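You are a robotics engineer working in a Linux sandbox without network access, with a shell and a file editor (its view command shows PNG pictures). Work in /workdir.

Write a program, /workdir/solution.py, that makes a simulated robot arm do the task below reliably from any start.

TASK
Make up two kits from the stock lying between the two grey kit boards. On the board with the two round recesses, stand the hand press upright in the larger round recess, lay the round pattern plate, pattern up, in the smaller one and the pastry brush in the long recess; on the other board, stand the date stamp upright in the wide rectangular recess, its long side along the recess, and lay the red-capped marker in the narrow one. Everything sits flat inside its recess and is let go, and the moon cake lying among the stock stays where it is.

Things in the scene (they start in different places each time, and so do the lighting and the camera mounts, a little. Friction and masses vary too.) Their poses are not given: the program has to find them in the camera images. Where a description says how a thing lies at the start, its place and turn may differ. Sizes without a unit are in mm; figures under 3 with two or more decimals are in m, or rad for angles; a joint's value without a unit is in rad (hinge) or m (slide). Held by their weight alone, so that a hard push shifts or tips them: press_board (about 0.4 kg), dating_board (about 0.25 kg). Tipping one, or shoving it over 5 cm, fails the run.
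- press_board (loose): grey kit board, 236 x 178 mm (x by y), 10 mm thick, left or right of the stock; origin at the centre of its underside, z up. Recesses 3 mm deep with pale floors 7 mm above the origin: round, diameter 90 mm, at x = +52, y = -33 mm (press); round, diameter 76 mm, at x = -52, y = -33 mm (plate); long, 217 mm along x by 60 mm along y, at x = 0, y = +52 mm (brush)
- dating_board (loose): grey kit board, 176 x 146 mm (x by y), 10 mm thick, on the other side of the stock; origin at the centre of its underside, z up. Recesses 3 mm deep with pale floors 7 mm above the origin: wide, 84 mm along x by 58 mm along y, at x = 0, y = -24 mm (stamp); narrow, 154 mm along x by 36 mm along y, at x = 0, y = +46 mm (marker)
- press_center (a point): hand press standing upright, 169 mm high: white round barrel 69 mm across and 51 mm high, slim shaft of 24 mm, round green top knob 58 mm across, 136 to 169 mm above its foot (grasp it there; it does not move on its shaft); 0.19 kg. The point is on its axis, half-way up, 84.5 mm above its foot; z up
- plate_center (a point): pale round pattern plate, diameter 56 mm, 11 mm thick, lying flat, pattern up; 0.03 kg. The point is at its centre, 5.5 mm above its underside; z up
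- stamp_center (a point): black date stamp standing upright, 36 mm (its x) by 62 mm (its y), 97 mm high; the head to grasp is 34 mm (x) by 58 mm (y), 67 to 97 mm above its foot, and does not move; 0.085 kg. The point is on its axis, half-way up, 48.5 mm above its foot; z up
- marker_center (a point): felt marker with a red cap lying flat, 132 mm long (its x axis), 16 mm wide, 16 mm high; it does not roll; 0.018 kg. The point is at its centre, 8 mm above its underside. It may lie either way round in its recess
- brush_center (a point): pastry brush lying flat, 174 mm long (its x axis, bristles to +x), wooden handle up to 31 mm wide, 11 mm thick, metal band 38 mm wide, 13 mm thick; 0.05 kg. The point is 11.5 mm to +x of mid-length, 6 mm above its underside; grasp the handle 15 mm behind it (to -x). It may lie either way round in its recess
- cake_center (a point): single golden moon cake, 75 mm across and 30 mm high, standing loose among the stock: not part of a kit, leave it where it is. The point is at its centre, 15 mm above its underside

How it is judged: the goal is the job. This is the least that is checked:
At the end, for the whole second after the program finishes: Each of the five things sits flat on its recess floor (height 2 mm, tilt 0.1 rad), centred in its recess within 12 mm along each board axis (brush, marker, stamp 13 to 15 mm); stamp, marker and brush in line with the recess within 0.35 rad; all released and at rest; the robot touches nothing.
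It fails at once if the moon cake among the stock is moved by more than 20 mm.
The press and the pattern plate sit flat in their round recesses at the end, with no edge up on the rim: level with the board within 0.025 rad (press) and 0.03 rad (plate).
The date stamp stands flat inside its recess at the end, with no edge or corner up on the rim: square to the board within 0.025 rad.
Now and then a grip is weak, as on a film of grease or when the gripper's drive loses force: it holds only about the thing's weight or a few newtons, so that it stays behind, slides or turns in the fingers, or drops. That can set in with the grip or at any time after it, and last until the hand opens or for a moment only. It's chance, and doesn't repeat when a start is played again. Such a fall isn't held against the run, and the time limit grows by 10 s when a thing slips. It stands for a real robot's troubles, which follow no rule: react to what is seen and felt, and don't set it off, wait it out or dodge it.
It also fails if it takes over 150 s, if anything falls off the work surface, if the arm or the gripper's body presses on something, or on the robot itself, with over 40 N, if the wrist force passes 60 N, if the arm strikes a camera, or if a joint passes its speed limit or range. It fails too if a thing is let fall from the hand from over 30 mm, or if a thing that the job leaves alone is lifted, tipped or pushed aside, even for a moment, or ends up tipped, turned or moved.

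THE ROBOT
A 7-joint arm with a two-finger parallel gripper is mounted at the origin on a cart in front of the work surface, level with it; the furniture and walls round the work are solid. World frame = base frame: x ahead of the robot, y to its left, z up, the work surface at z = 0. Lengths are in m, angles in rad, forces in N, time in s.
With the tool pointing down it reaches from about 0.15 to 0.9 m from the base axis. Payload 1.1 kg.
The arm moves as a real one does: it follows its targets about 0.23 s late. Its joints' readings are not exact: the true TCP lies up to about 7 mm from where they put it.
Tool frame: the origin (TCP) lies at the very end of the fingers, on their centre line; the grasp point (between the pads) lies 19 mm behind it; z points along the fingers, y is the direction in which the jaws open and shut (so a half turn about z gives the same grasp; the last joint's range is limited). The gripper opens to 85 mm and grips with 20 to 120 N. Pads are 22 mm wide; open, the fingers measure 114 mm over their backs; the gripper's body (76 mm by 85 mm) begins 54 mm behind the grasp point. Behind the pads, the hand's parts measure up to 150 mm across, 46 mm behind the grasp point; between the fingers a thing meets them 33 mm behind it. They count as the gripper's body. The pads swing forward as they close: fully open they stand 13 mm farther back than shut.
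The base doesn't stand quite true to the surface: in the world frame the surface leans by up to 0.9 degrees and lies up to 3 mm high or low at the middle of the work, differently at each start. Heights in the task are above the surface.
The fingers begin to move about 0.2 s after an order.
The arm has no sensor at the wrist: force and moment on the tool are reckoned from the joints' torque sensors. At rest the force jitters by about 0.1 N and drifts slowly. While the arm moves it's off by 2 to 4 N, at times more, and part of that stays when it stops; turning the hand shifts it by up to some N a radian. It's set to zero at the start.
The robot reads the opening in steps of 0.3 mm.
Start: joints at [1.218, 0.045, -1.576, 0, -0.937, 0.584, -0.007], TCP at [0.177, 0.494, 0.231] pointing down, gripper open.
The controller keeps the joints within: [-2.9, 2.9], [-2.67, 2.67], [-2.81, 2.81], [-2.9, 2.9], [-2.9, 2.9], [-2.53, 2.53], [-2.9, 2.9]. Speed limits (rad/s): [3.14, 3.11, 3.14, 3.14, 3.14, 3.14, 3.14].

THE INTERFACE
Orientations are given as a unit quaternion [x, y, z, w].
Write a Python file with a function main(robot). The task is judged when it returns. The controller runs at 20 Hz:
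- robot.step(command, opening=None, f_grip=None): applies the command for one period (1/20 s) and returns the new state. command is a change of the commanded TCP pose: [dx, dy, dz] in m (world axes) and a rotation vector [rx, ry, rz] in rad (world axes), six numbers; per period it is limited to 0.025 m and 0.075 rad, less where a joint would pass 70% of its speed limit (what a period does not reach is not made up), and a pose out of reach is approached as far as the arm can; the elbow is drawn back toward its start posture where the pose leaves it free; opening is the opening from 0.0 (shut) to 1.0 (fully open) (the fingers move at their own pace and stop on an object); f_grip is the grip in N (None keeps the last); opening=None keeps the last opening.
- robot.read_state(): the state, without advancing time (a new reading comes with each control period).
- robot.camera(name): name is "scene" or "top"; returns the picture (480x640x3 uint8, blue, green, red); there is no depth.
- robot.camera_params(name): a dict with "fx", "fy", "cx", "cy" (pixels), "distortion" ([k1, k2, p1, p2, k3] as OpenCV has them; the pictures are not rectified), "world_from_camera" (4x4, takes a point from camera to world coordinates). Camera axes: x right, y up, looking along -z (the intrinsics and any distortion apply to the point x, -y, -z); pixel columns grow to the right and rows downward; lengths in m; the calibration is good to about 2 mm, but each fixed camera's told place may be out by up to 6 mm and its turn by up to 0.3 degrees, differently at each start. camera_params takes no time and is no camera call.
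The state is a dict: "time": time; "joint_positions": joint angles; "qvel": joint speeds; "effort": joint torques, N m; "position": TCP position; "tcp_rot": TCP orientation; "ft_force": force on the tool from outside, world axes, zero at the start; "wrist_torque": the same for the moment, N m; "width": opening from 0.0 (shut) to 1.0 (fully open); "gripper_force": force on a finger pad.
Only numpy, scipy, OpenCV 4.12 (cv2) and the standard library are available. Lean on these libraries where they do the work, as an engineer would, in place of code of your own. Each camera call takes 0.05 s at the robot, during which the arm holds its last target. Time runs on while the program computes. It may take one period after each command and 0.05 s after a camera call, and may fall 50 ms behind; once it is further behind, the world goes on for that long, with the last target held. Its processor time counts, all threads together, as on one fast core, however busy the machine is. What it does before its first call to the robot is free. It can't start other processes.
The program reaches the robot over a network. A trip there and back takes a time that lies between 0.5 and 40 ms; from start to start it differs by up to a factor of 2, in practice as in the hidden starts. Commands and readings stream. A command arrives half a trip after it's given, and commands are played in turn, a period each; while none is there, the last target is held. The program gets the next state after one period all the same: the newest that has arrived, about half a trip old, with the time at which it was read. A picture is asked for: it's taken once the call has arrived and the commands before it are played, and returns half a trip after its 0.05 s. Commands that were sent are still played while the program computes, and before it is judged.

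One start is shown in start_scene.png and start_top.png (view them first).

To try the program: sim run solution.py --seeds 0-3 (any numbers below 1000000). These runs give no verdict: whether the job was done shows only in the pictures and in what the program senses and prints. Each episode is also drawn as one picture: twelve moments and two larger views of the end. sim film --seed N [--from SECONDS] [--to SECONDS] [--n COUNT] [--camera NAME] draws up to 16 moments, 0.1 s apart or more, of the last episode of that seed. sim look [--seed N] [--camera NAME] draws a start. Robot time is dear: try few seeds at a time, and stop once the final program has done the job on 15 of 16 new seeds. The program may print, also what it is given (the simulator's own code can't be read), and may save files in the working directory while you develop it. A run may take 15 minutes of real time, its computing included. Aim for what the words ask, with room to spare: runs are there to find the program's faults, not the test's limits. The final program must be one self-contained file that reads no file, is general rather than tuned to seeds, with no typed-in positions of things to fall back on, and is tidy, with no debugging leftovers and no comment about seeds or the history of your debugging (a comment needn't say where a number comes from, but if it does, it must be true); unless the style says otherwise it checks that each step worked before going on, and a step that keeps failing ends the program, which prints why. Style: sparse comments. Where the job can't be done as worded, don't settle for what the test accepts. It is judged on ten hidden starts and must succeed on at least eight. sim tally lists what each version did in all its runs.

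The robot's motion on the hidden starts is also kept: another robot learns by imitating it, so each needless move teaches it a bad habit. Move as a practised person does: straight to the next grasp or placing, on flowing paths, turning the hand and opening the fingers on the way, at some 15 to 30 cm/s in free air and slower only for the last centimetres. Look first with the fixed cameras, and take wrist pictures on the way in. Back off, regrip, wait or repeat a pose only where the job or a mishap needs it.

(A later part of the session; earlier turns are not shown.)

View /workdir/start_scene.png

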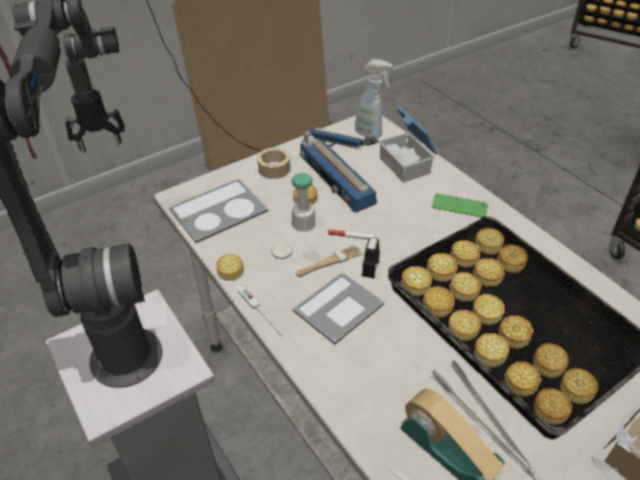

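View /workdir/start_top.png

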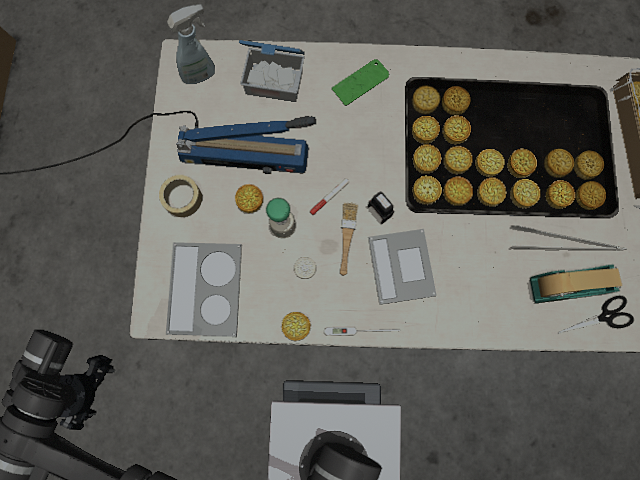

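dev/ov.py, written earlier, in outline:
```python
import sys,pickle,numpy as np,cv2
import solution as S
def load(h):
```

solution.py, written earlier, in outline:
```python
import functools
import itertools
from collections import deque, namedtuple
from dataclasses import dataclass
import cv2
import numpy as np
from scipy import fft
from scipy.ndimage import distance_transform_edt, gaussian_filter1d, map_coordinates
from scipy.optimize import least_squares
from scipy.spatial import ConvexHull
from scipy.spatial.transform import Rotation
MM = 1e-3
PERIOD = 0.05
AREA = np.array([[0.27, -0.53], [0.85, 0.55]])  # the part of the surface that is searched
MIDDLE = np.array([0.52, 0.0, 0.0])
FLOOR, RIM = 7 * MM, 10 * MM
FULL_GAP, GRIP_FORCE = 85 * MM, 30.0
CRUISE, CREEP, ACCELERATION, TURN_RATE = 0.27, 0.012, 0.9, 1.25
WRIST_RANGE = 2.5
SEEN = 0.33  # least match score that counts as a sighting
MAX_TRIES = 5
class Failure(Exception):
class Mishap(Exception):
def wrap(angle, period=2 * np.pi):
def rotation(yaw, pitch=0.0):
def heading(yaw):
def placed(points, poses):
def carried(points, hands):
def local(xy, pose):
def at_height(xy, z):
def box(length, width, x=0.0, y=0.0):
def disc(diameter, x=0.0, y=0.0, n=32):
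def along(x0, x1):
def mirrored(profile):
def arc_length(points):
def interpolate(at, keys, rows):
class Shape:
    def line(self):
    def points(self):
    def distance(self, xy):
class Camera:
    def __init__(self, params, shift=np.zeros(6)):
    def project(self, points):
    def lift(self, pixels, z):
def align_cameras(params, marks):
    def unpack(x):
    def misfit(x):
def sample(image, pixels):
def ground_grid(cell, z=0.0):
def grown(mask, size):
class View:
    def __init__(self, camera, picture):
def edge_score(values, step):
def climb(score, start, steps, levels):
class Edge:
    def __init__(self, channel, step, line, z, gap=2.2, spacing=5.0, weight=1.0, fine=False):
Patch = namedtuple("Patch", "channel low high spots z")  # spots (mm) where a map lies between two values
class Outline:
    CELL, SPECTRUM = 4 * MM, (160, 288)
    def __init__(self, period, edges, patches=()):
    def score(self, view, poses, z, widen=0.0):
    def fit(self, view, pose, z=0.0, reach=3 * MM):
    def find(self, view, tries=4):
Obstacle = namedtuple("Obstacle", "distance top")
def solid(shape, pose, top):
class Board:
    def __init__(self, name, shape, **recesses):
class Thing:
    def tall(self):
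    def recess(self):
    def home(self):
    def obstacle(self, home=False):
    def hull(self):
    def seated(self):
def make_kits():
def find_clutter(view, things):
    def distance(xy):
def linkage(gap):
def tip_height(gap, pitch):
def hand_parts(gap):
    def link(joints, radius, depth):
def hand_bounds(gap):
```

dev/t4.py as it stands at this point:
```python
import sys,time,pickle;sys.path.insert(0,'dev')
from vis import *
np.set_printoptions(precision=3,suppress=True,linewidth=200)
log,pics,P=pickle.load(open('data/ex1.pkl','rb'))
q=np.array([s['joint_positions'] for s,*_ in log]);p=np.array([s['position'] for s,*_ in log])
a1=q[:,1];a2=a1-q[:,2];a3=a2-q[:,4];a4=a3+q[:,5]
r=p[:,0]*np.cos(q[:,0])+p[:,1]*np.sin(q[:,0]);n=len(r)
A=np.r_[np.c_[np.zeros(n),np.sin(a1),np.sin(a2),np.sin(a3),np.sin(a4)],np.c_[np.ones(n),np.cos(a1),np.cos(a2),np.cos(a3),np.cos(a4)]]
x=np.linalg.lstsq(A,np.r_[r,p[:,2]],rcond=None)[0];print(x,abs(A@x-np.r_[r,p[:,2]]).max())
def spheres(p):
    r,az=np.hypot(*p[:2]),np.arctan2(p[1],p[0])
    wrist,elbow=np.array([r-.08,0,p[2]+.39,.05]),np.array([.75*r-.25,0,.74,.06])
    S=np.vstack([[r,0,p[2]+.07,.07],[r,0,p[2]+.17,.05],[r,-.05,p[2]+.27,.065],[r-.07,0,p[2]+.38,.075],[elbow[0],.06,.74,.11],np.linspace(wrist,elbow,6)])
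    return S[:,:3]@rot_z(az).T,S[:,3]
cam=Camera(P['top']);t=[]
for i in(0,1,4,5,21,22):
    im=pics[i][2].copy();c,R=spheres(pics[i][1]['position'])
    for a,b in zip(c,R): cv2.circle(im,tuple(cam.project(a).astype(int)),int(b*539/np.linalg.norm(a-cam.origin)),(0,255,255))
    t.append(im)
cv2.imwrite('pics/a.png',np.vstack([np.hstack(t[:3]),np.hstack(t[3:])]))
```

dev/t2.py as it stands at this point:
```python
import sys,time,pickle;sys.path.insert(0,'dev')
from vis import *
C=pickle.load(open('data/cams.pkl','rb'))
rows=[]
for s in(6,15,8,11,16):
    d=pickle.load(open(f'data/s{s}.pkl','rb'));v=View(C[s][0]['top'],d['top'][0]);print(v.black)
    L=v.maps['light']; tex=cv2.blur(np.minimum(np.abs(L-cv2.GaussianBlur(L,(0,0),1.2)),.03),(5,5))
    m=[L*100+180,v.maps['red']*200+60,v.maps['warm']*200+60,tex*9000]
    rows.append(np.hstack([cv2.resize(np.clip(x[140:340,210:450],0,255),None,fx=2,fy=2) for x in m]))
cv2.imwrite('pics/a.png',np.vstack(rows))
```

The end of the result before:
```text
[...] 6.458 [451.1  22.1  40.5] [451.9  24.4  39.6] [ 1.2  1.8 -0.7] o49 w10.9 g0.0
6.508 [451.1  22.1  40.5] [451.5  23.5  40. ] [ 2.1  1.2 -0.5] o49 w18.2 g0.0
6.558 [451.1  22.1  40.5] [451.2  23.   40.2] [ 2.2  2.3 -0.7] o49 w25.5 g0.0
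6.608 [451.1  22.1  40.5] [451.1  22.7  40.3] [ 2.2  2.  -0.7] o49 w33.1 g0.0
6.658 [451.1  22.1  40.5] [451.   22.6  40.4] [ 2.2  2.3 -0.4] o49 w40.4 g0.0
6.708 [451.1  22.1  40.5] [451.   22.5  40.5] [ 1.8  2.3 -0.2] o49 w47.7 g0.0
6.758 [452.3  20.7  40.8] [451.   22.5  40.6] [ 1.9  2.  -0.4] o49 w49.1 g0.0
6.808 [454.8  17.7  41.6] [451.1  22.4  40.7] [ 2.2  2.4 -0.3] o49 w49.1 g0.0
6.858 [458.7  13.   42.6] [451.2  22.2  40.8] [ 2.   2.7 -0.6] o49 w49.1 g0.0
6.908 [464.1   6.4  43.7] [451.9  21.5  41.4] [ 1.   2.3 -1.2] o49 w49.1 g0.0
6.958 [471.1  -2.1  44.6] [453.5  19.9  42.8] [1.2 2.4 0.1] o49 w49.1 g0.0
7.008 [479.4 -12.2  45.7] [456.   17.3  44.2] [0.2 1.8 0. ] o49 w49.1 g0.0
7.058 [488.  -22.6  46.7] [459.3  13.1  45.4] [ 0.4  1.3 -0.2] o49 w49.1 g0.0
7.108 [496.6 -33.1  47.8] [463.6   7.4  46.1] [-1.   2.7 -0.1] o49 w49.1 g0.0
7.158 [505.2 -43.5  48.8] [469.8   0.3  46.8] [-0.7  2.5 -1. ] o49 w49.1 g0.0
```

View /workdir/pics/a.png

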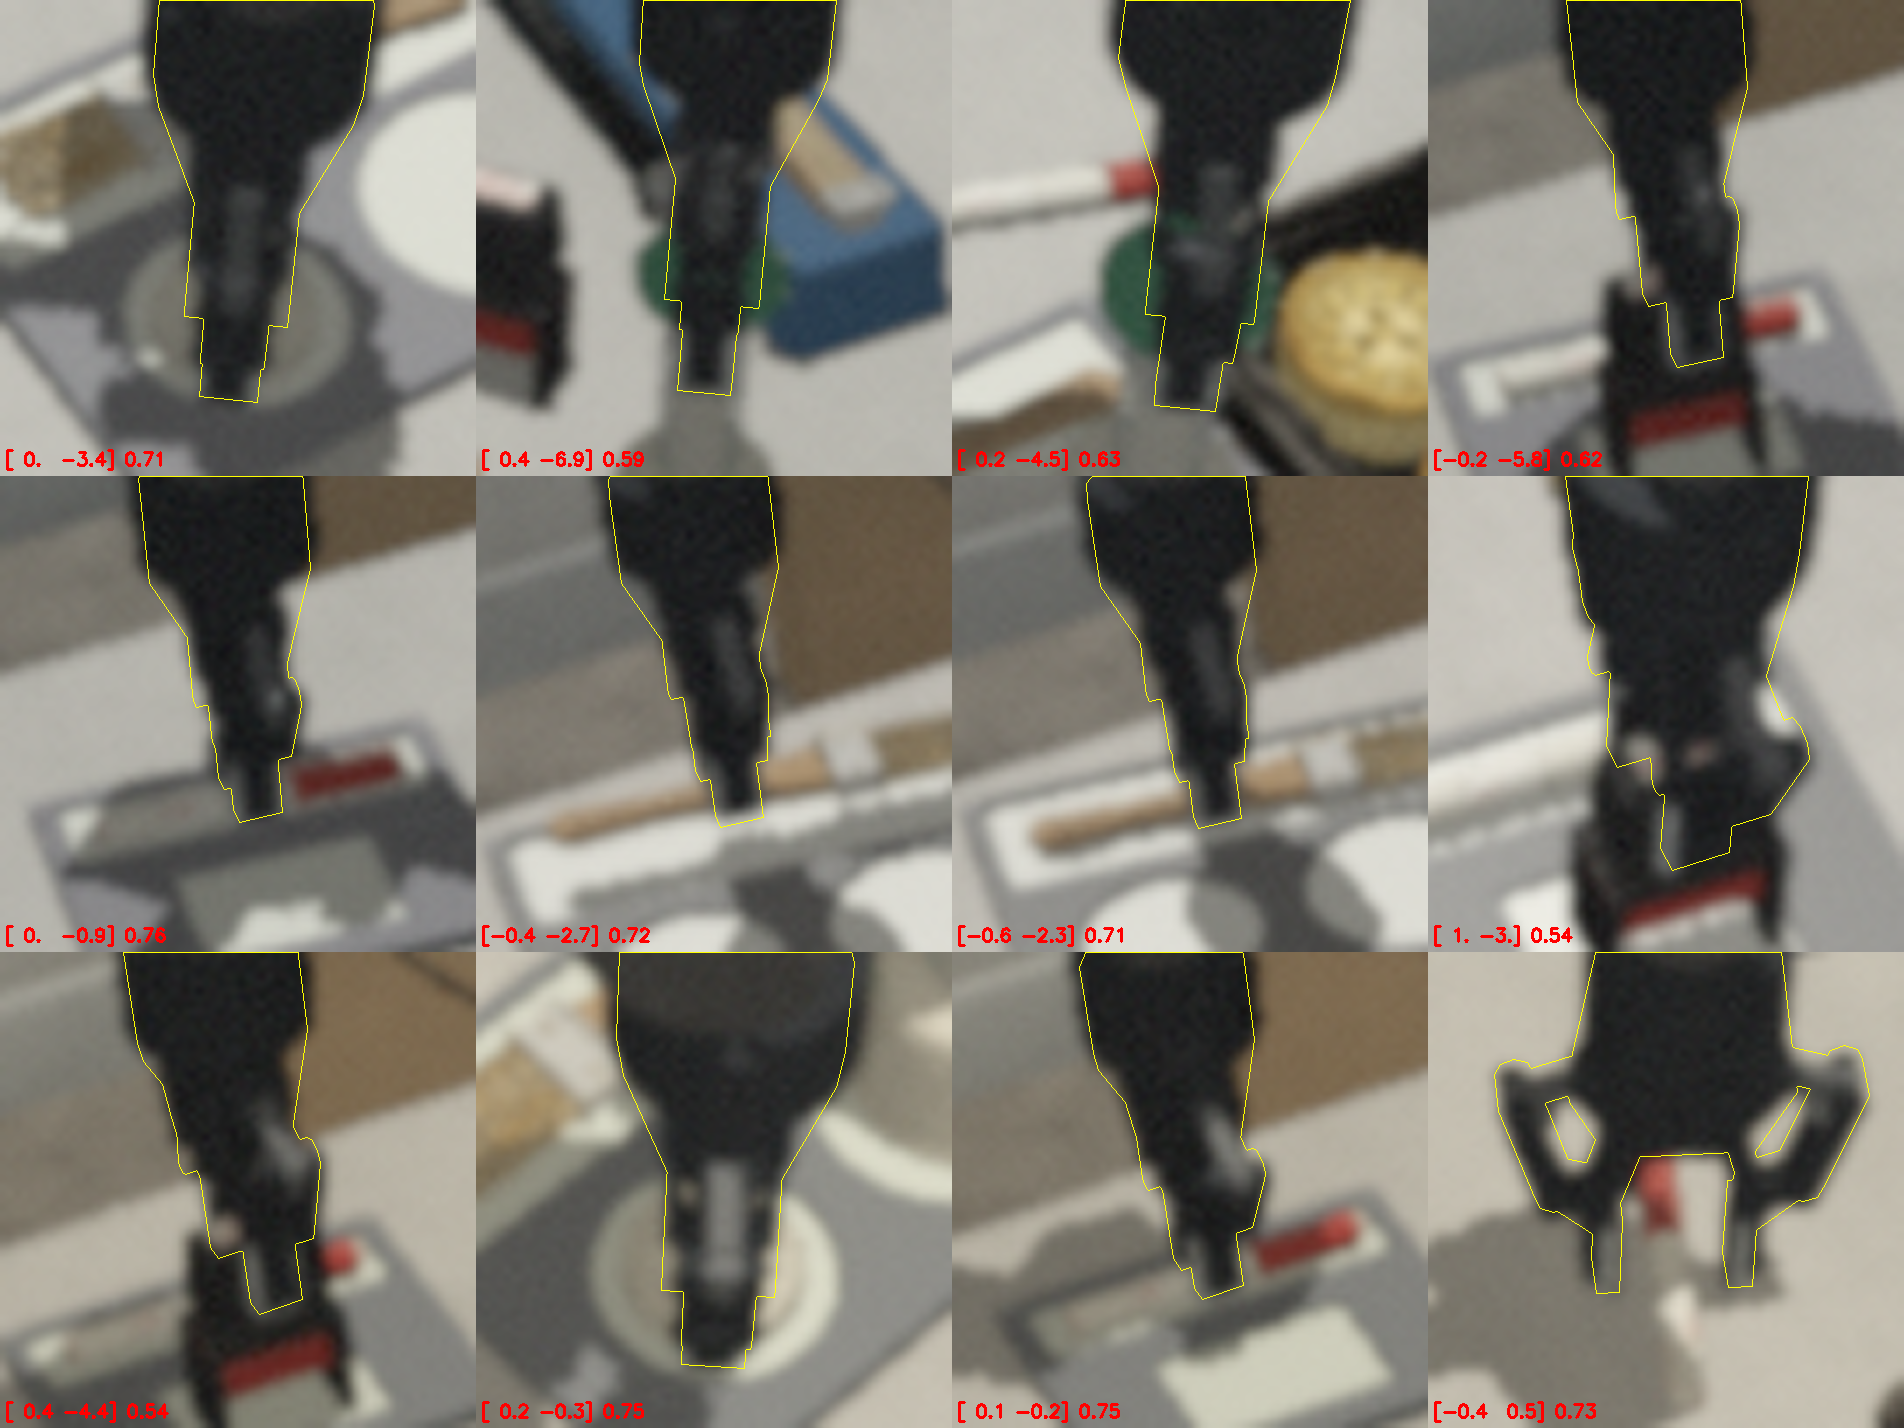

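```bash
cd /workdir; for h in 559d4f 4eafb0 a80f52; do cp data/run_$h.pkl data/run_old$h.pkl; done; cat > dev/hf.py <<'E'
from ov import *
from solution import *
from multiprocessing import Pool
import json
H0=dict(r1=5,x1=7,r2=5,x2=7,r3=6,x3=7,r4=7,x4=7,r5=5,x5=19,r6=5,x6=17,r7=6,x7=12,r8=5,x8=12,r9=5,x9=11,a=6,b=33,t=8,pw=11,br=37.5,bh=128,br2=30,bh2=118,sx=15,sy=42,sh=102,px=15,py=22,ph=73,tipz=0)
def parts(gap,H):
    knuckle,outer,inner,tip=linkage(gap);half=gap/MM/2
    def link(*js): return np.vstack([np.c_[np.full(9,x),disc(2*r,*j,n=8)] for j,r,d in js for x in(-d,d)])
    g=lambda i:(H[f'r{i}'],H[f'x{i}'])
    pad=np.vstack([np.c_[np.full(5,x),box(H['t'],38,half+H['t']/2,tip+19+H['tipz'])] for x in(-H['pw'],H['pw'])])
    f=[link(([30.6,108],*g(1)),(knuckle,*g(2))),link((knuckle,*g(3)),(outer,*g(4))),link(([13.2,102],*g(5)),(inner,*g(6))),
       link((outer,*g(7)),(inner,*g(8)),([half+H['a'],tip+H['b']],*g(9))),pad]
    b=[np.vstack([at_height(disc(2*r,n=16),z) for r,z in((H['br'],160),(H['br'],H['bh']),(H['br2'],H['bh2']))]),
       np.vstack([at_height(box(2*x,2*y),z) for x,y,z in((H['sx'],36,135),(H['sx'],H['sy'],H['sh']),(H['px'],H['py'],H['ph']))])]
    return [p*MM for p in f+[q*[1,-1,1] for q in f]+b]
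def contour(camera,hand,gap,H):
    fine=4
    ps=[camera.project(carried(p,hand[None])[0]) for p in parts(gap,H)]
    corner=np.floor(np.vstack(ps).min(0))-4
    mask=np.zeros(((np.vstack(ps).max(0)-corner+4)*fine).astype(int)[::-1],np.uint8)
    for p in ps: cv2.fillConvexPoly(mask,cv2.convexHull(np.int32((p-corner)*fine*16)),255,cv2.LINE_8,4)
    soft=cv2.GaussianBlur(np.float32(mask),(0,0),3)
    rim=np.vstack(cv2.findContours(np.uint8(soft>127),cv2.RETR_LIST,cv2.CHAIN_APPROX_NONE)[0])[::2,0]
    g=-np.c_[cv2.Sobel(soft,-1,1,0)[rim[:,1],rim[:,0]],cv2.Sobel(soft,-1,0,1)[rim[:,1],rim[:,0]]]/8
    n=np.linalg.norm(g,axis=1,keepdims=True)+1e-6;out=g/n
    rim=(rim+out*np.clip((soft[rim[:,1],rim[:,0]][:,None]-127.5)/n,0,1.5)-out*.5)/fine+corner
    tip,neck=camera.project(carried(np.array([[0,0,0],[0,0,.14]]),hand[None])[0])
    low=(rim-neck)@(tip-neck)>0
    return rim[low],out[low]
def edges(grey,rim,out,reach=2.5):
    s=np.arange(-reach,reach+.01,.25);P=rim[:,None]+s[:,None]*out[:,None]
    a,b=(sample(grey,P+k*out[:,None]) for k in(-.75,.75));d=b-a
    k=d.argmax(1);ok=(k>0)&(k<len(s)-1);w=np.exp((d-d.max(1,keepdims=True))/(0.08*np.maximum(d.max(1,keepdims=True),1)))
    return (w*s).sum(1)/w.sum(1),ok*np.clip((d.max(1)-6)/20,0,1)
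RUNS=[]
for h in('old0','old559d4f','old4eafb0','olda80f52'):
    LOG,PICS,cams,X,cal=load(h);pics=[(n,b,im) for n,a,b,im in PICS[:-2] if n=='scene' and np.linalg.norm(a['position']-b['position'])<.0015 and abs(a['width']-b['width'])<.02]
    if h=='old0': pics+=[('scene',s,b) for _,s,a,b in pickle.load(open('data/ex1.pkl','rb'))[1][1:]]
    I=[]
    for n,b,im in pics:
        p=cal.to_table(b['position']);R=cal.lean.T@Rotation.from_quat(b['tcp_rot']).as_matrix()
        I.append((cams[n],np.r_[p,np.arctan2(R[1,0],R[0,0]),-np.arcsin(R[2,0])],b['width']*.085,np.float32(cv2.cvtColor(im,cv2.COLOR_BGR2GRAY)),im))
    RUNS.append(I)
B=lambda p:np.kron(np.eye(3),np.r_[1,p[:3]-MIDDLE])
def pose(run,i,F): h=RUNS[run][i][1].copy();h[:3]+=B(h)@F[run];return h
def one(a):
    run,i,H,F=a;cam,_,gap,grey,_=RUNS[run][i];h=pose(run,i,F)
    rim,out=contour(cam,h,gap,H);r,w=edges(grey,rim,out)
    p=h[:3]+[0,0,.04];J=(cam.project(p+MM*np.eye(3))-cam.project(p)).T/MM
    A=out@J@B(h);ww=w/(1+(r/.5)**2)**2/.5**2/12
    return (w*np.exp(-r*r/2/.5**2)).sum()/(w.sum()+.2*len(w)),A.T@(A*ww[:,None]),A.T@(ww*r)
if __name__=='__main__':
    ids=[(r,i) for r in range(4) for i in range(len(RUNS[r]))];print(len(ids))
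    F=np.zeros((4,12));H=dict(H0);pool=Pool(4)
    ev=lambda H:pool.map(one,[(r,i,H,F) for r,i in ids])
    prior=np.diag(1/np.r_[.005,.008,.008,.008,.005,.008,.008,.008,.0002,.001,.001,.005]**2)
    for it,step in enumerate((2,1.5,1,1,1,.5,.5)):
        for _ in range(4):
            R=ev(H)
            for r in range(4):
                q=[x for x,(rr,_) in zip(R,ids) if rr==r];F[r]+=np.linalg.solve(prior+sum(x[1] for x in q),sum(x[2] for x in q)-prior@F[r])
        best=np.mean([x[0] for x in ev(H)])
        for k in H:
            if k=='tipz' and it<3: continue
            for d in(1,-1):
                moved=False
                while True:
                    G=dict(H);G[k]+=d*step
                    if G[k]<2 and k!='tipz':break
                    v=np.mean([x[0] for x in ev(G)])
                    if v>best+3e-4: H,best,moved=G,v,True
                    else:break
                if moved:break
        print(round(best,3),H,flush=True)
        print([(B(np.array([.44,y,0]))@F[r]*1e3).round(1).tolist() for r in range(4) for y in(.38,-.28)])
    pickle.dump((H,F),open('data/hf.pkl','wb'));T=[]
    for r,i in ids[1::3][:30]:
        cam,_,gap,grey,im=RUNS[r][i];h=pose(r,i,F);c=h[:3]+[0,0,.05];t=tile(im,cam,c,[],5,32);o=cam.project(c).astype(int)-32
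        for q in contour(cam,h,gap,H)[0][::2]: cv2.circle(t,tuple(np.int32((q-o+.5)*5)),1,(0,255,255),-1)
        T.append(t)
    T+=[T[0]*0]*(-len(T)%6);cv2.imwrite('pics/a.png',np.vstack([np.hstack(T[i:i+6]) for i in range(0,len(T),6)]))
E
export OMP_NUM_THREADS=1 OPENBLAS_NUM_THREADS=1; time python3 dev/hf.py
```

View /workdir/pics/a.png

```text
82
0.467 {'r1': 7, 'x1': 15, 'r2': 7, 'x2': 11, 'r3': 6, 'x3': 13, 'r4': 7, 'x4': 9, 'r5': 3, 'x5': 17, 'r6': 3, 'x6': 13, 'r7': 6, 'x7': 12, 'r8': 5, 'x8': 12, 'r9': 3, 'x9': 3, 'a': 6, 'b': 33, 't': 8, 'pw': 9, 'br': 37.5, 'bh': 130, 'br2': 30, 'bh2': 118, 'sx': 5, 'sy': 38, 'sh': 102, 'px': 11, 'py': 22, 'ph': 73, 'tipz': 0}
[[-0.0, -0.5, -0.0], [-0.5, -0.2, 0.0], [0.5, 0.4, 0.0], [0.5, 0.1, -0.0], [1.0, 1.7, -0.0], [1.2, 0.6, -0.0], [0.8, 1.1, -0.0], [-0.1, 0.1, 0.0]]
0.515 {'r1': 8.5, 'x1': 16.5, 'r2': 5.5, 'x2': 12.5, 'r3': 4.5, 'x3': 13, 'r4': 7, 'x4': 10.5, 'r5': 10.5, 'x5': 17, 'r6': 3, 'x6': 13, 'r7': 4.5, 'x7': 12, 'r8': 2.0, 'x8': 9.0, 'r9': 3, 'x9': 3, 'a': 6, 'b': 33, 't': 8, 'pw': 9, 'br': 37.5, 'bh': 131.5, 'br2': 30, 'bh2': 118, 'sx': 5, 'sy': 38, 'sh': 102, 'px': 11, 'py': 16.0, 'ph': 73, 'tipz': 0}
[[-0.9, -0.9, -0.1], [-0.9, -0.4, 0.1], [0.3, 0.2, 0.0], [0.0, -0.3, -0.0], [0.7, 1.4, 0.0], [0.4, -0.3, -0.0], [0.4, 0.1, 0.0], [-0.9, -0.6, -0.0]]
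0.537 {'r1': 9.5, 'x1': 17.5, 'r2': 5.5, 'x2': 11.5, 'r3': 3.5, 'x3': 13, 'r4': 7, 'x4': 10.5, 'r5': 10.5, 'x5': 17, 'r6': 3, 'x6': 13, 'r7': 3.5, 'x7': 10, 'r8': 2.0, 'x8': 8.0, 'r9': 5, 'x9': 3, 'a': 6, 'b': 33, 't': 8, 'pw': 9, 'br': 36.5, 'bh': 129.5, 'br2': 29, 'bh2': 118, 'sx': 5, 'sy': 38, 'sh': 102, 'px': 10, 'py': 16.0, 'ph': 73, 'tipz': 0}
[[-1.0, -0.9, -0.1], [-1.1, -0.9, 0.1], [-0.0, -0.7, 0.0], [-0.4, -0.6, -0.0], [0.7, 1.3, 0.0], [-0.0, -0.8, -0.0], [0.4, -0.4, -0.0], [-1.6, -0.8, 0.0]]
0.55 {'r1': 10.5, 'x1': 17.5, 'r2': 5.5, 'x2': 11.5, 'r3': 3.5, 'x3': 13, 'r4': 6, 'x4': 11.5, 'r5': 9.5, 'x5': 17, 'r6': 3, 'x6': 13, 'r7': 2.5, 'x7': 9, 'r8': 2.0, 'x8': 8.0, 'r9': 5, 'x9': 3, 'a': 6, 'b': 33, 't': 7, 'pw': 9, 'br': 36.5, 'bh': 129.5, 'br2': 28, 'bh2': 118, 'sx': 5, 'sy': 38, 'sh': 102, 'px': 10, 'py': 16.0, 'ph': 73, 'tipz': 0}
[[-1.2, -1.3, -0.1], [-1.2, -1.2, 0.1], [-0.4, -1.7, 0.0], [-0.6, -0.9, -0.0], [0.6, 0.9, 0.0], [-0.4, -1.1, -0.0], [-0.0, -1.1, -0.0], [-1.8, -1.1, 0.0]]
0.559 {'r1': 10.5, 'x1': 17.5, 'r2': 5.5, 'x2': 11.5, 'r3': 3.5, 'x3': 12, 'r4': 6, 'x4': 11.5, 'r5': 9.5, 'x5': 17, 'r6': 3, 'x6': 13, 'r7': 2.5, 'x7': 9, 'r8': 2.0, 'x8': 8.0, 'r9': 5, 'x9': 3, 'a': 6, 'b': 33, 't': 7, 'pw': 9, 'br': 36.5, 'bh': 129.5, 'br2': 28, 'bh2': 118, 'sx': 5, 'sy': 38, 'sh': 102, 'px': 9, 'py': 16.0, 'ph': 73, 'tipz': 0}
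[[-1.5, -2.0, -0.2], [-1.3, -1.5, 0.2], [-0.7, -2.0, 0.0], [-0.9, -1.6, -0.0], [0.4, 0.2, 0.0], [-0.5, -1.5, -0.0], [-0.0, -1.5, -0.0], [-2.1, -1.5, 0.0]]
0.566 {'r1': 10.5, 'x1': 17.5, 'r2': 5.5, 'x2': 11.0, 'r3': 4.0, 'x3': 12, 'r4': 5.5, 'x4': 11.5, 'r5': 9.0, 'x5': 17, 'r6': 3, 'x6': 12.5, 'r7': 2.5, 'x7': 9, 'r8': 2.0, 'x8': 8.0, 'r9': 5, 'x9': 3, 'a': 6, 'b': 33, 't': 6.5, 'pw': 9.5, 'br': 36.5, 'bh': 130.0, 'br2': 27.5, 'bh2': 118, 'sx': 5, 'sy': 38, 'sh': 102, 'px': 9, 'py': 16.0, 'ph': 73, 'tipz': 0}
[[-1.6, -2.3, -0.2], [-1.6, -1.6, 0.1], [-0.8, -2.5, 0.1], [-1.1, -1.9, -0.0], [0.2, -0.2, 0.0], [-0.6, -1.6, -0.0], [-0.2, -1.8, -0.0], [-2.2, -1.6, 0.0]]
0.572 {'r1': 11.0, 'x1': 17.5, 'r2': 5.5, 'x2': 11.0, 'r3': 4.5, 'x3': 11.5, 'r4': 5.5, 'x4': 11.5, 'r5': 9.0, 'x5': 17, 'r6': 3.5, 'x6': 12.5, 'r7': 2.0, 'x7': 9, 'r8': 2.0, 'x8': 8.0, 'r9': 5, 'x9': 3, 'a': 6, 'b': 33, 't': 6.5, 'pw': 9.5, 'br': 36.5, 'bh': 130.5, 'br2': 27.5, 'bh2': 118, 'sx': 5, 'sy': 38, 'sh': 102, 'px': 9, 'py': 16.0, 'ph': 73, 'tipz': 0}
[[-1.8, -2.8, -0.2], [-1.7, -1.8, 0.2], [-0.9, -2.8, 0.1], [-1.3, -2.1, -0.0], [0.1, -0.5, 0.0], [-0.9, -2.0, -0.0], [-0.5, -2.2, -0.0], [-2.4, -2.0, 0.0]]

real	1m45.683s
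user	6m19.674s
sys	0m2.248s
```

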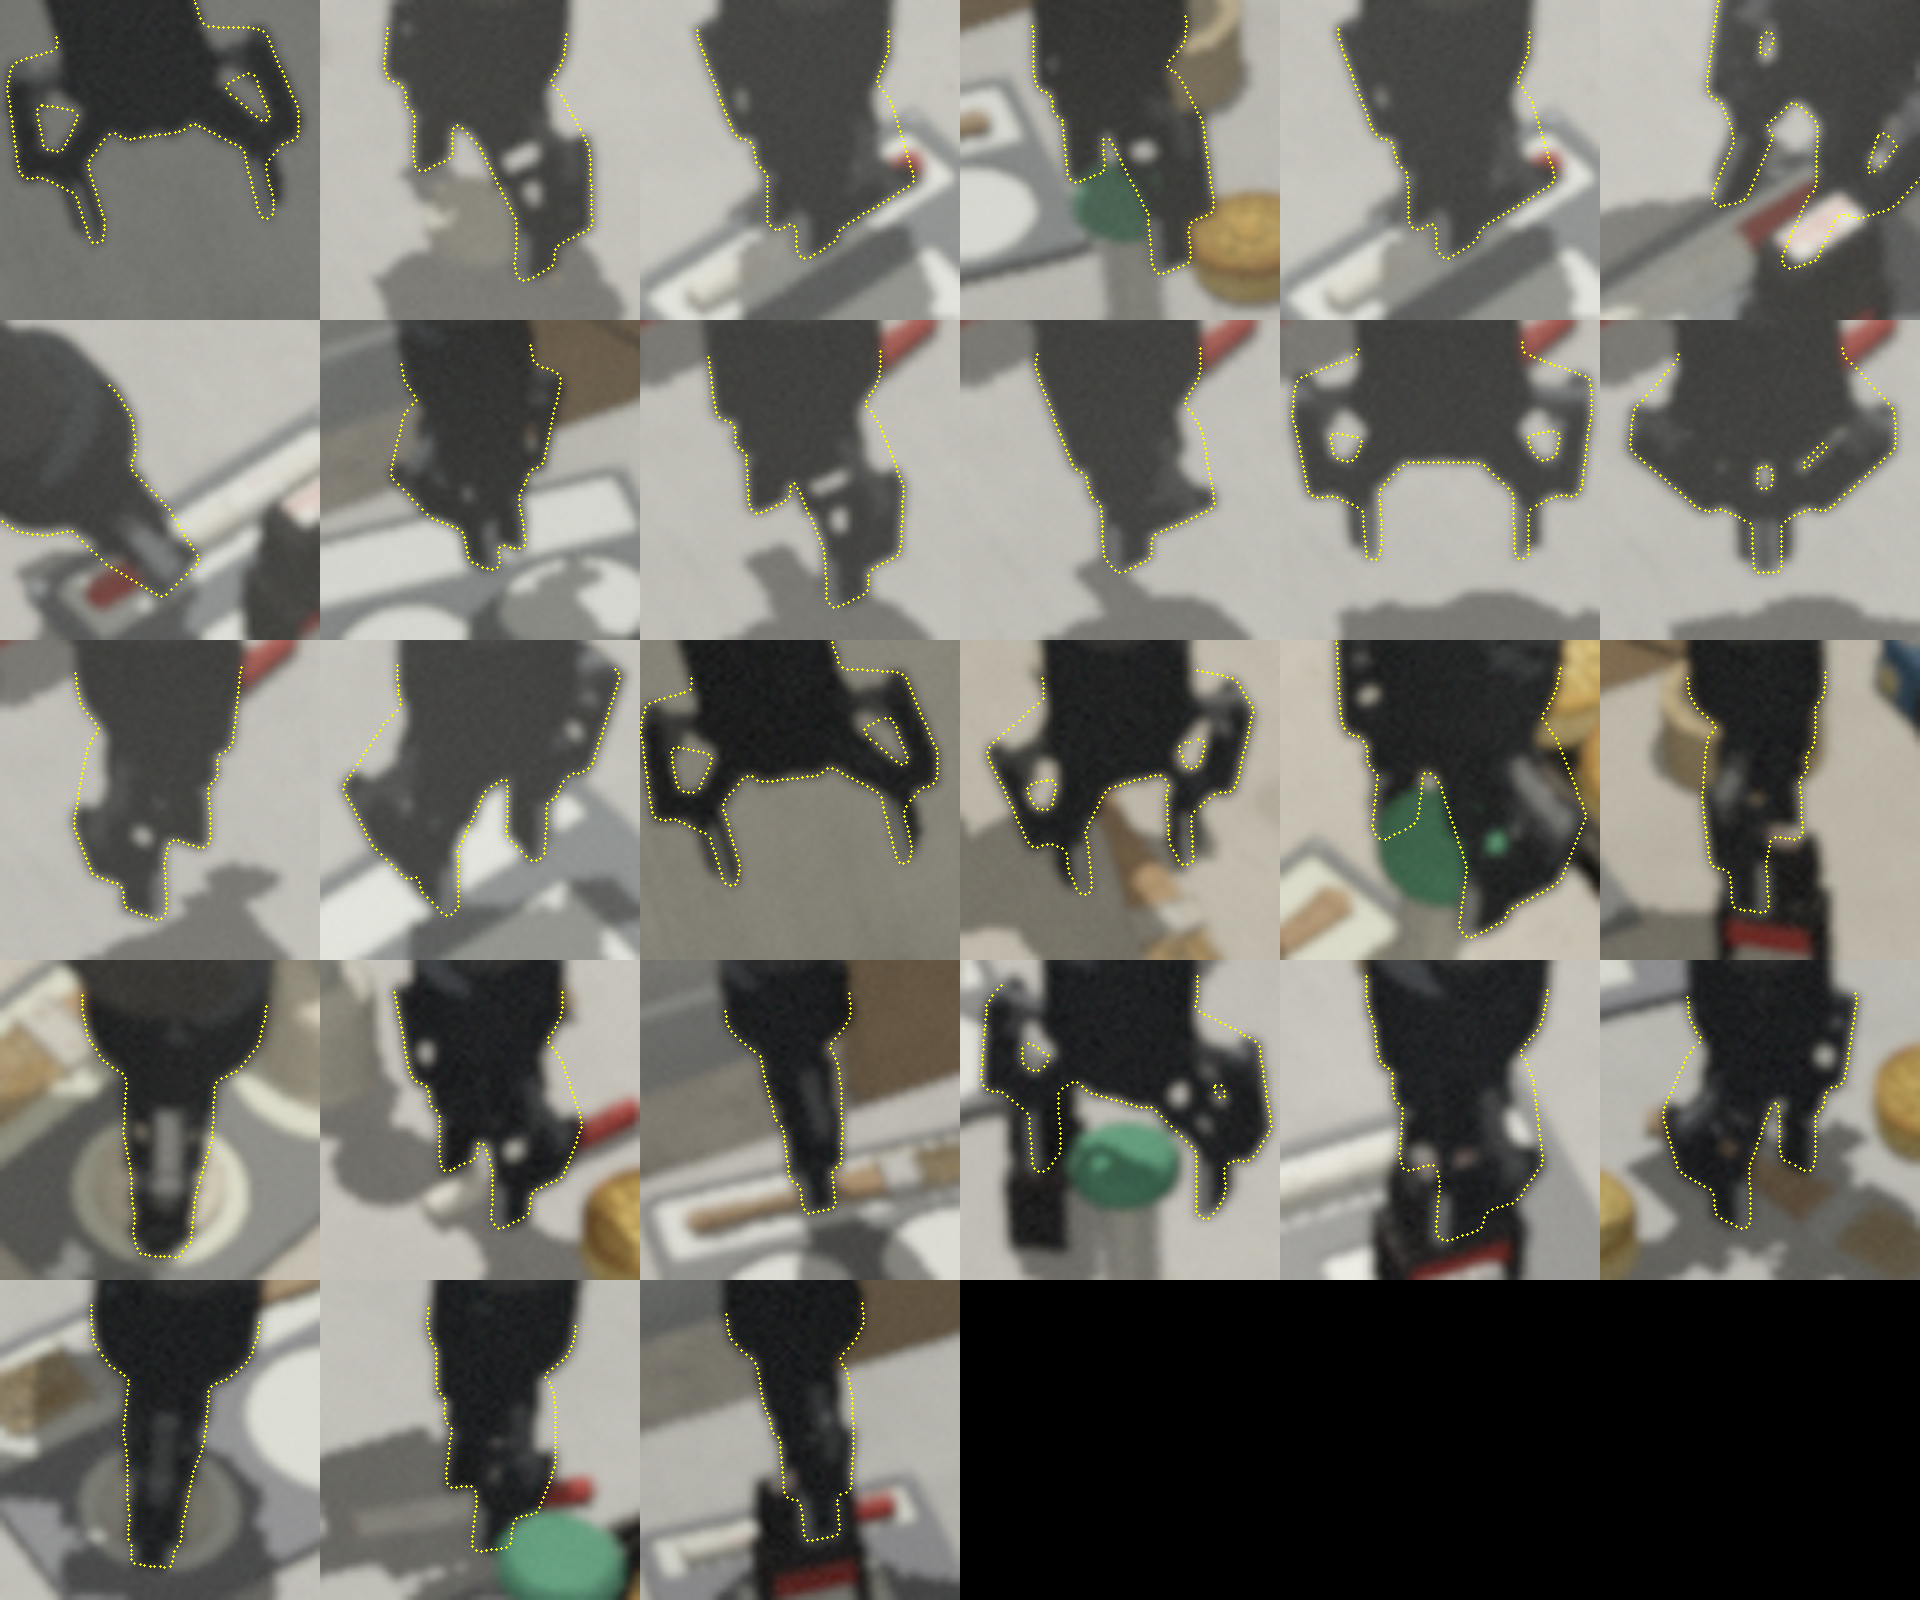

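```bash
cd /workdir; cat > dev/t8.py <<'E'
from ov import *
from solution import *
T=[];V=[]
for h in('olda80f52','old4eafb0','old559d4f','old0'):
  LOG,PICS,cams,X,cal=load(h);V.append((View(cams['top'],PICS[-2][3]),X['things']['plate'][1],FLOOR,PICS[-2][3]))
pl=make_kits()[1][2].outline
for s in range(20):
    d=pickle.load(open(f'data/s{s}.pkl','rb'));v=View(Camera(d['top_p']),d['top'][0]);V.append((v,pl.find(v)[0],0,d['top'][0]))
face=np.vstack([disc(36,n=14),disc(19,n=8)])
pat=[Patch("grain",0.002,1,face,11),Patch("rough",0,0.13,face,11)]
O={'old':pl,
'b':Outline(0,[Edge("grain",0.008,disc(55),9,6.5,weight=.5),Edge("pale",0.06,disc(52),11,2,weight=.6),Edge("pale",-0.06,disc(59),8,2)],pat),
'c':Outline(0,[Edge("grain",0.006,disc(56),9,6,weight=.7),Edge("pale",0.05,disc(51),11,2.2,weight=.4,fine=True),Edge("pale",-0.08,disc(58.5),8,2.2,fine=True)],pat)}
for i,(v,home,z,im) in enumerate(V):
    t='';L=[]
    for (k,o),col in zip(O.items(),((0,0,255),(0,255,0),(255,0,0))):
        p,s=o.fit(v,home,z,.009);q,w=o.find(v,6)
        v2=View(v.camera,cv2.circle(im.copy(),tuple(np.int32(v.camera.project(np.r_[p[:2],.01]))),14,(160,160,160),-1))
        t+=f'{k} {local(p,home)*1e3} {s:.2f} {"ok" if np.linalg.norm(q-p)<.005 else "MISS"} 2nd {o.find(v2,6)[1]:.2f} | ';L.append((placed(at_height(disc(.056),z+.011),p),col))
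    print(i,t)
    if i<12:T.append(tile(im,v.camera,[*home[:2],.01],L[::2],11,20))
cv2.imwrite('pics/a.png',np.vstack([np.hstack(T[i:i+4]) for i in range(0,len(T),4)]))
E
python3 dev/t8.py
```

View /workdir/pics/a.png

```text
0 old [-4.59 -2.47] 0.26 MISS 2nd 0.10 | b [-3.45 -2.13] 0.42 MISS 2nd 0.17 | c [-4.92 -1.33] 0.44 MISS 2nd 0.18 | 
1 old [ 2.84 -3.32] 0.37 MISS 2nd 0.08 | b [ 2.84 -3.32] 0.51 MISS 2nd 0.15 | c [ 2.9  -3.69] 0.49 MISS 2nd 0.19 | 
2 old [-1.84  0.34] 0.40 MISS 2nd 0.13 | b [-1.47  0.27] 0.55 MISS 2nd 0.23 | c [-1.54 -0.09] 0.50 MISS 2nd 0.22 | 
3 old [ 2.52 -6.76] 0.37 MISS 2nd 0.08 | b [ 2.52 -6.76] 0.49 MISS 2nd 0.22 | c [ 2.23 -7.2 ] 0.50 MISS 2nd 0.19 | 
4 old [0. 0.] 0.61 ok 2nd 0.16 | b [ 0.38 -0.38] 0.59 ok 2nd 0.22 | c [ 0.   -0.75] 0.53 ok 2nd 0.17 | 
5 old [0. 0.] 0.56 ok 2nd 0.07 | b [0.38 0.  ] 0.59 ok 2nd 0.17 | c [0.38 0.37] 0.52 ok 2nd 0.23 | 
6 old [0. 0.] 0.56 ok 2nd 0.14 | b [0.38 0.  ] 0.58 ok 2nd 0.24 | c [0. 0.] 0.52 ok 2nd 0.15 | 
7 old [0. 0.] 0.61 ok 2nd 0.14 | b [0. 0.] 0.62 ok 2nd 0.14 | c [ 0.38 -0.38] 0.58 ok 2nd 0.17 | 
8 old [-0.38 -0.75] 0.48 ok 2nd 0.15 | b [ 0.75 -0.38] 0.51 ok 2nd 0.21 | c [ 0.75 -0.38] 0.46 MISS 2nd 0.16 | 
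9 old [0. 0.] 0.57 ok 2nd 0.10 | b [0.38 0.  ] 0.59 ok 2nd 0.15 | c [0.38 0.  ] 0.56 MISS 2nd 0.22 | 
10 old [0. 0.] 0.57 ok 2nd 0.16 | b [0.38 0.38] 0.59 ok 2nd 0.18 | c [0.38 0.38] 0.53 ok 2nd 0.21 | 
11 old [0. 0.] 0.57 ok 2nd 0.14 | b [0. 0.] 0.66 ok 2nd 0.16 | c [0. 0.] 0.61 ok 2nd 0.13 | 
12 old [0. 0.] 0.59 ok 2nd 0.12 | b [0. 0.] 0.63 ok 2nd 0.15 | c [ 0.   -0.38] 0.61 ok 2nd 0.17 | 
13 old [0. 0.] 0.56 ok 2nd 0.14 | b [0.38 0.  ] 0.57 ok 2nd 0.24 | c [0. 0.] 0.50 MISS 2nd 0.18 | 
14 old [0. 0.] 0.58 ok 2nd 0.11 | b [-0.38  0.  ] 0.51 ok 2nd 0.19 | c [-0.38  0.38] 0.43 MISS 2nd 0.25 | 
15 old [0. 0.] 0.50 ok 2nd 0.09 | b [-0.38  0.  ] 0.53 ok 2nd 0.21 | c [0. 0.] 0.43 ok 2nd 0.25 | 
16 old [0. 0.] 0.62 ok 2nd 0.11 | b [0. 0.] 0.64 ok 2nd 0.18 | c [0.38 0.  ] 0.61 ok 2nd 0.21 | 
17 old [0. 0.] 0.59 ok 2nd 0.14 | b [0.   0.38] 0.57 ok 2nd 0.16 | c [0.   0.38] 0.52 ok 2nd 0.22 | 
18 old [0. 0.] 0.58 ok 2nd 0.15 | b [0.38 0.  ] 0.61 ok 2nd 0.15 | c [0.38 0.  ] 0.54 ok 2nd 0.20 | 
19 old [0. 0.] 0.60 ok 2nd 0.15 | b [0.38 0.  ] 0.55 ok 2nd 0.16 | c [0.38 0.  ] 0.51 MISS 2nd 0.20 | 
20 old [0. 0.] 0.59 ok 2nd 0.15 | b [0. 0.] 0.61 ok 2nd 0.12 | c [ 0.   -0.38] 0.53 ok 2nd 0.19 | 
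21 old [0. 0.] 0.56 ok 2nd 0.13 | b [0. 0.] 0.58 ok 2nd 0.18 | c [0. 0.] 0.51 ok 2nd 0.17 | 
22 old [0. 0.] 0.63 ok 2nd 0.11 | b [0. 0.] 0.64 ok 2nd 0.14 | c [ 0.38 -0.38] 0.61 ok 2nd 0.20 | 
23 old [0. 0.] 0.57 ok 2nd 0.14 | b [0. 0.] 0.58 ok 2nd 0.17 | c [0. 0.] 0.53 ok 2nd 0.18 |
```

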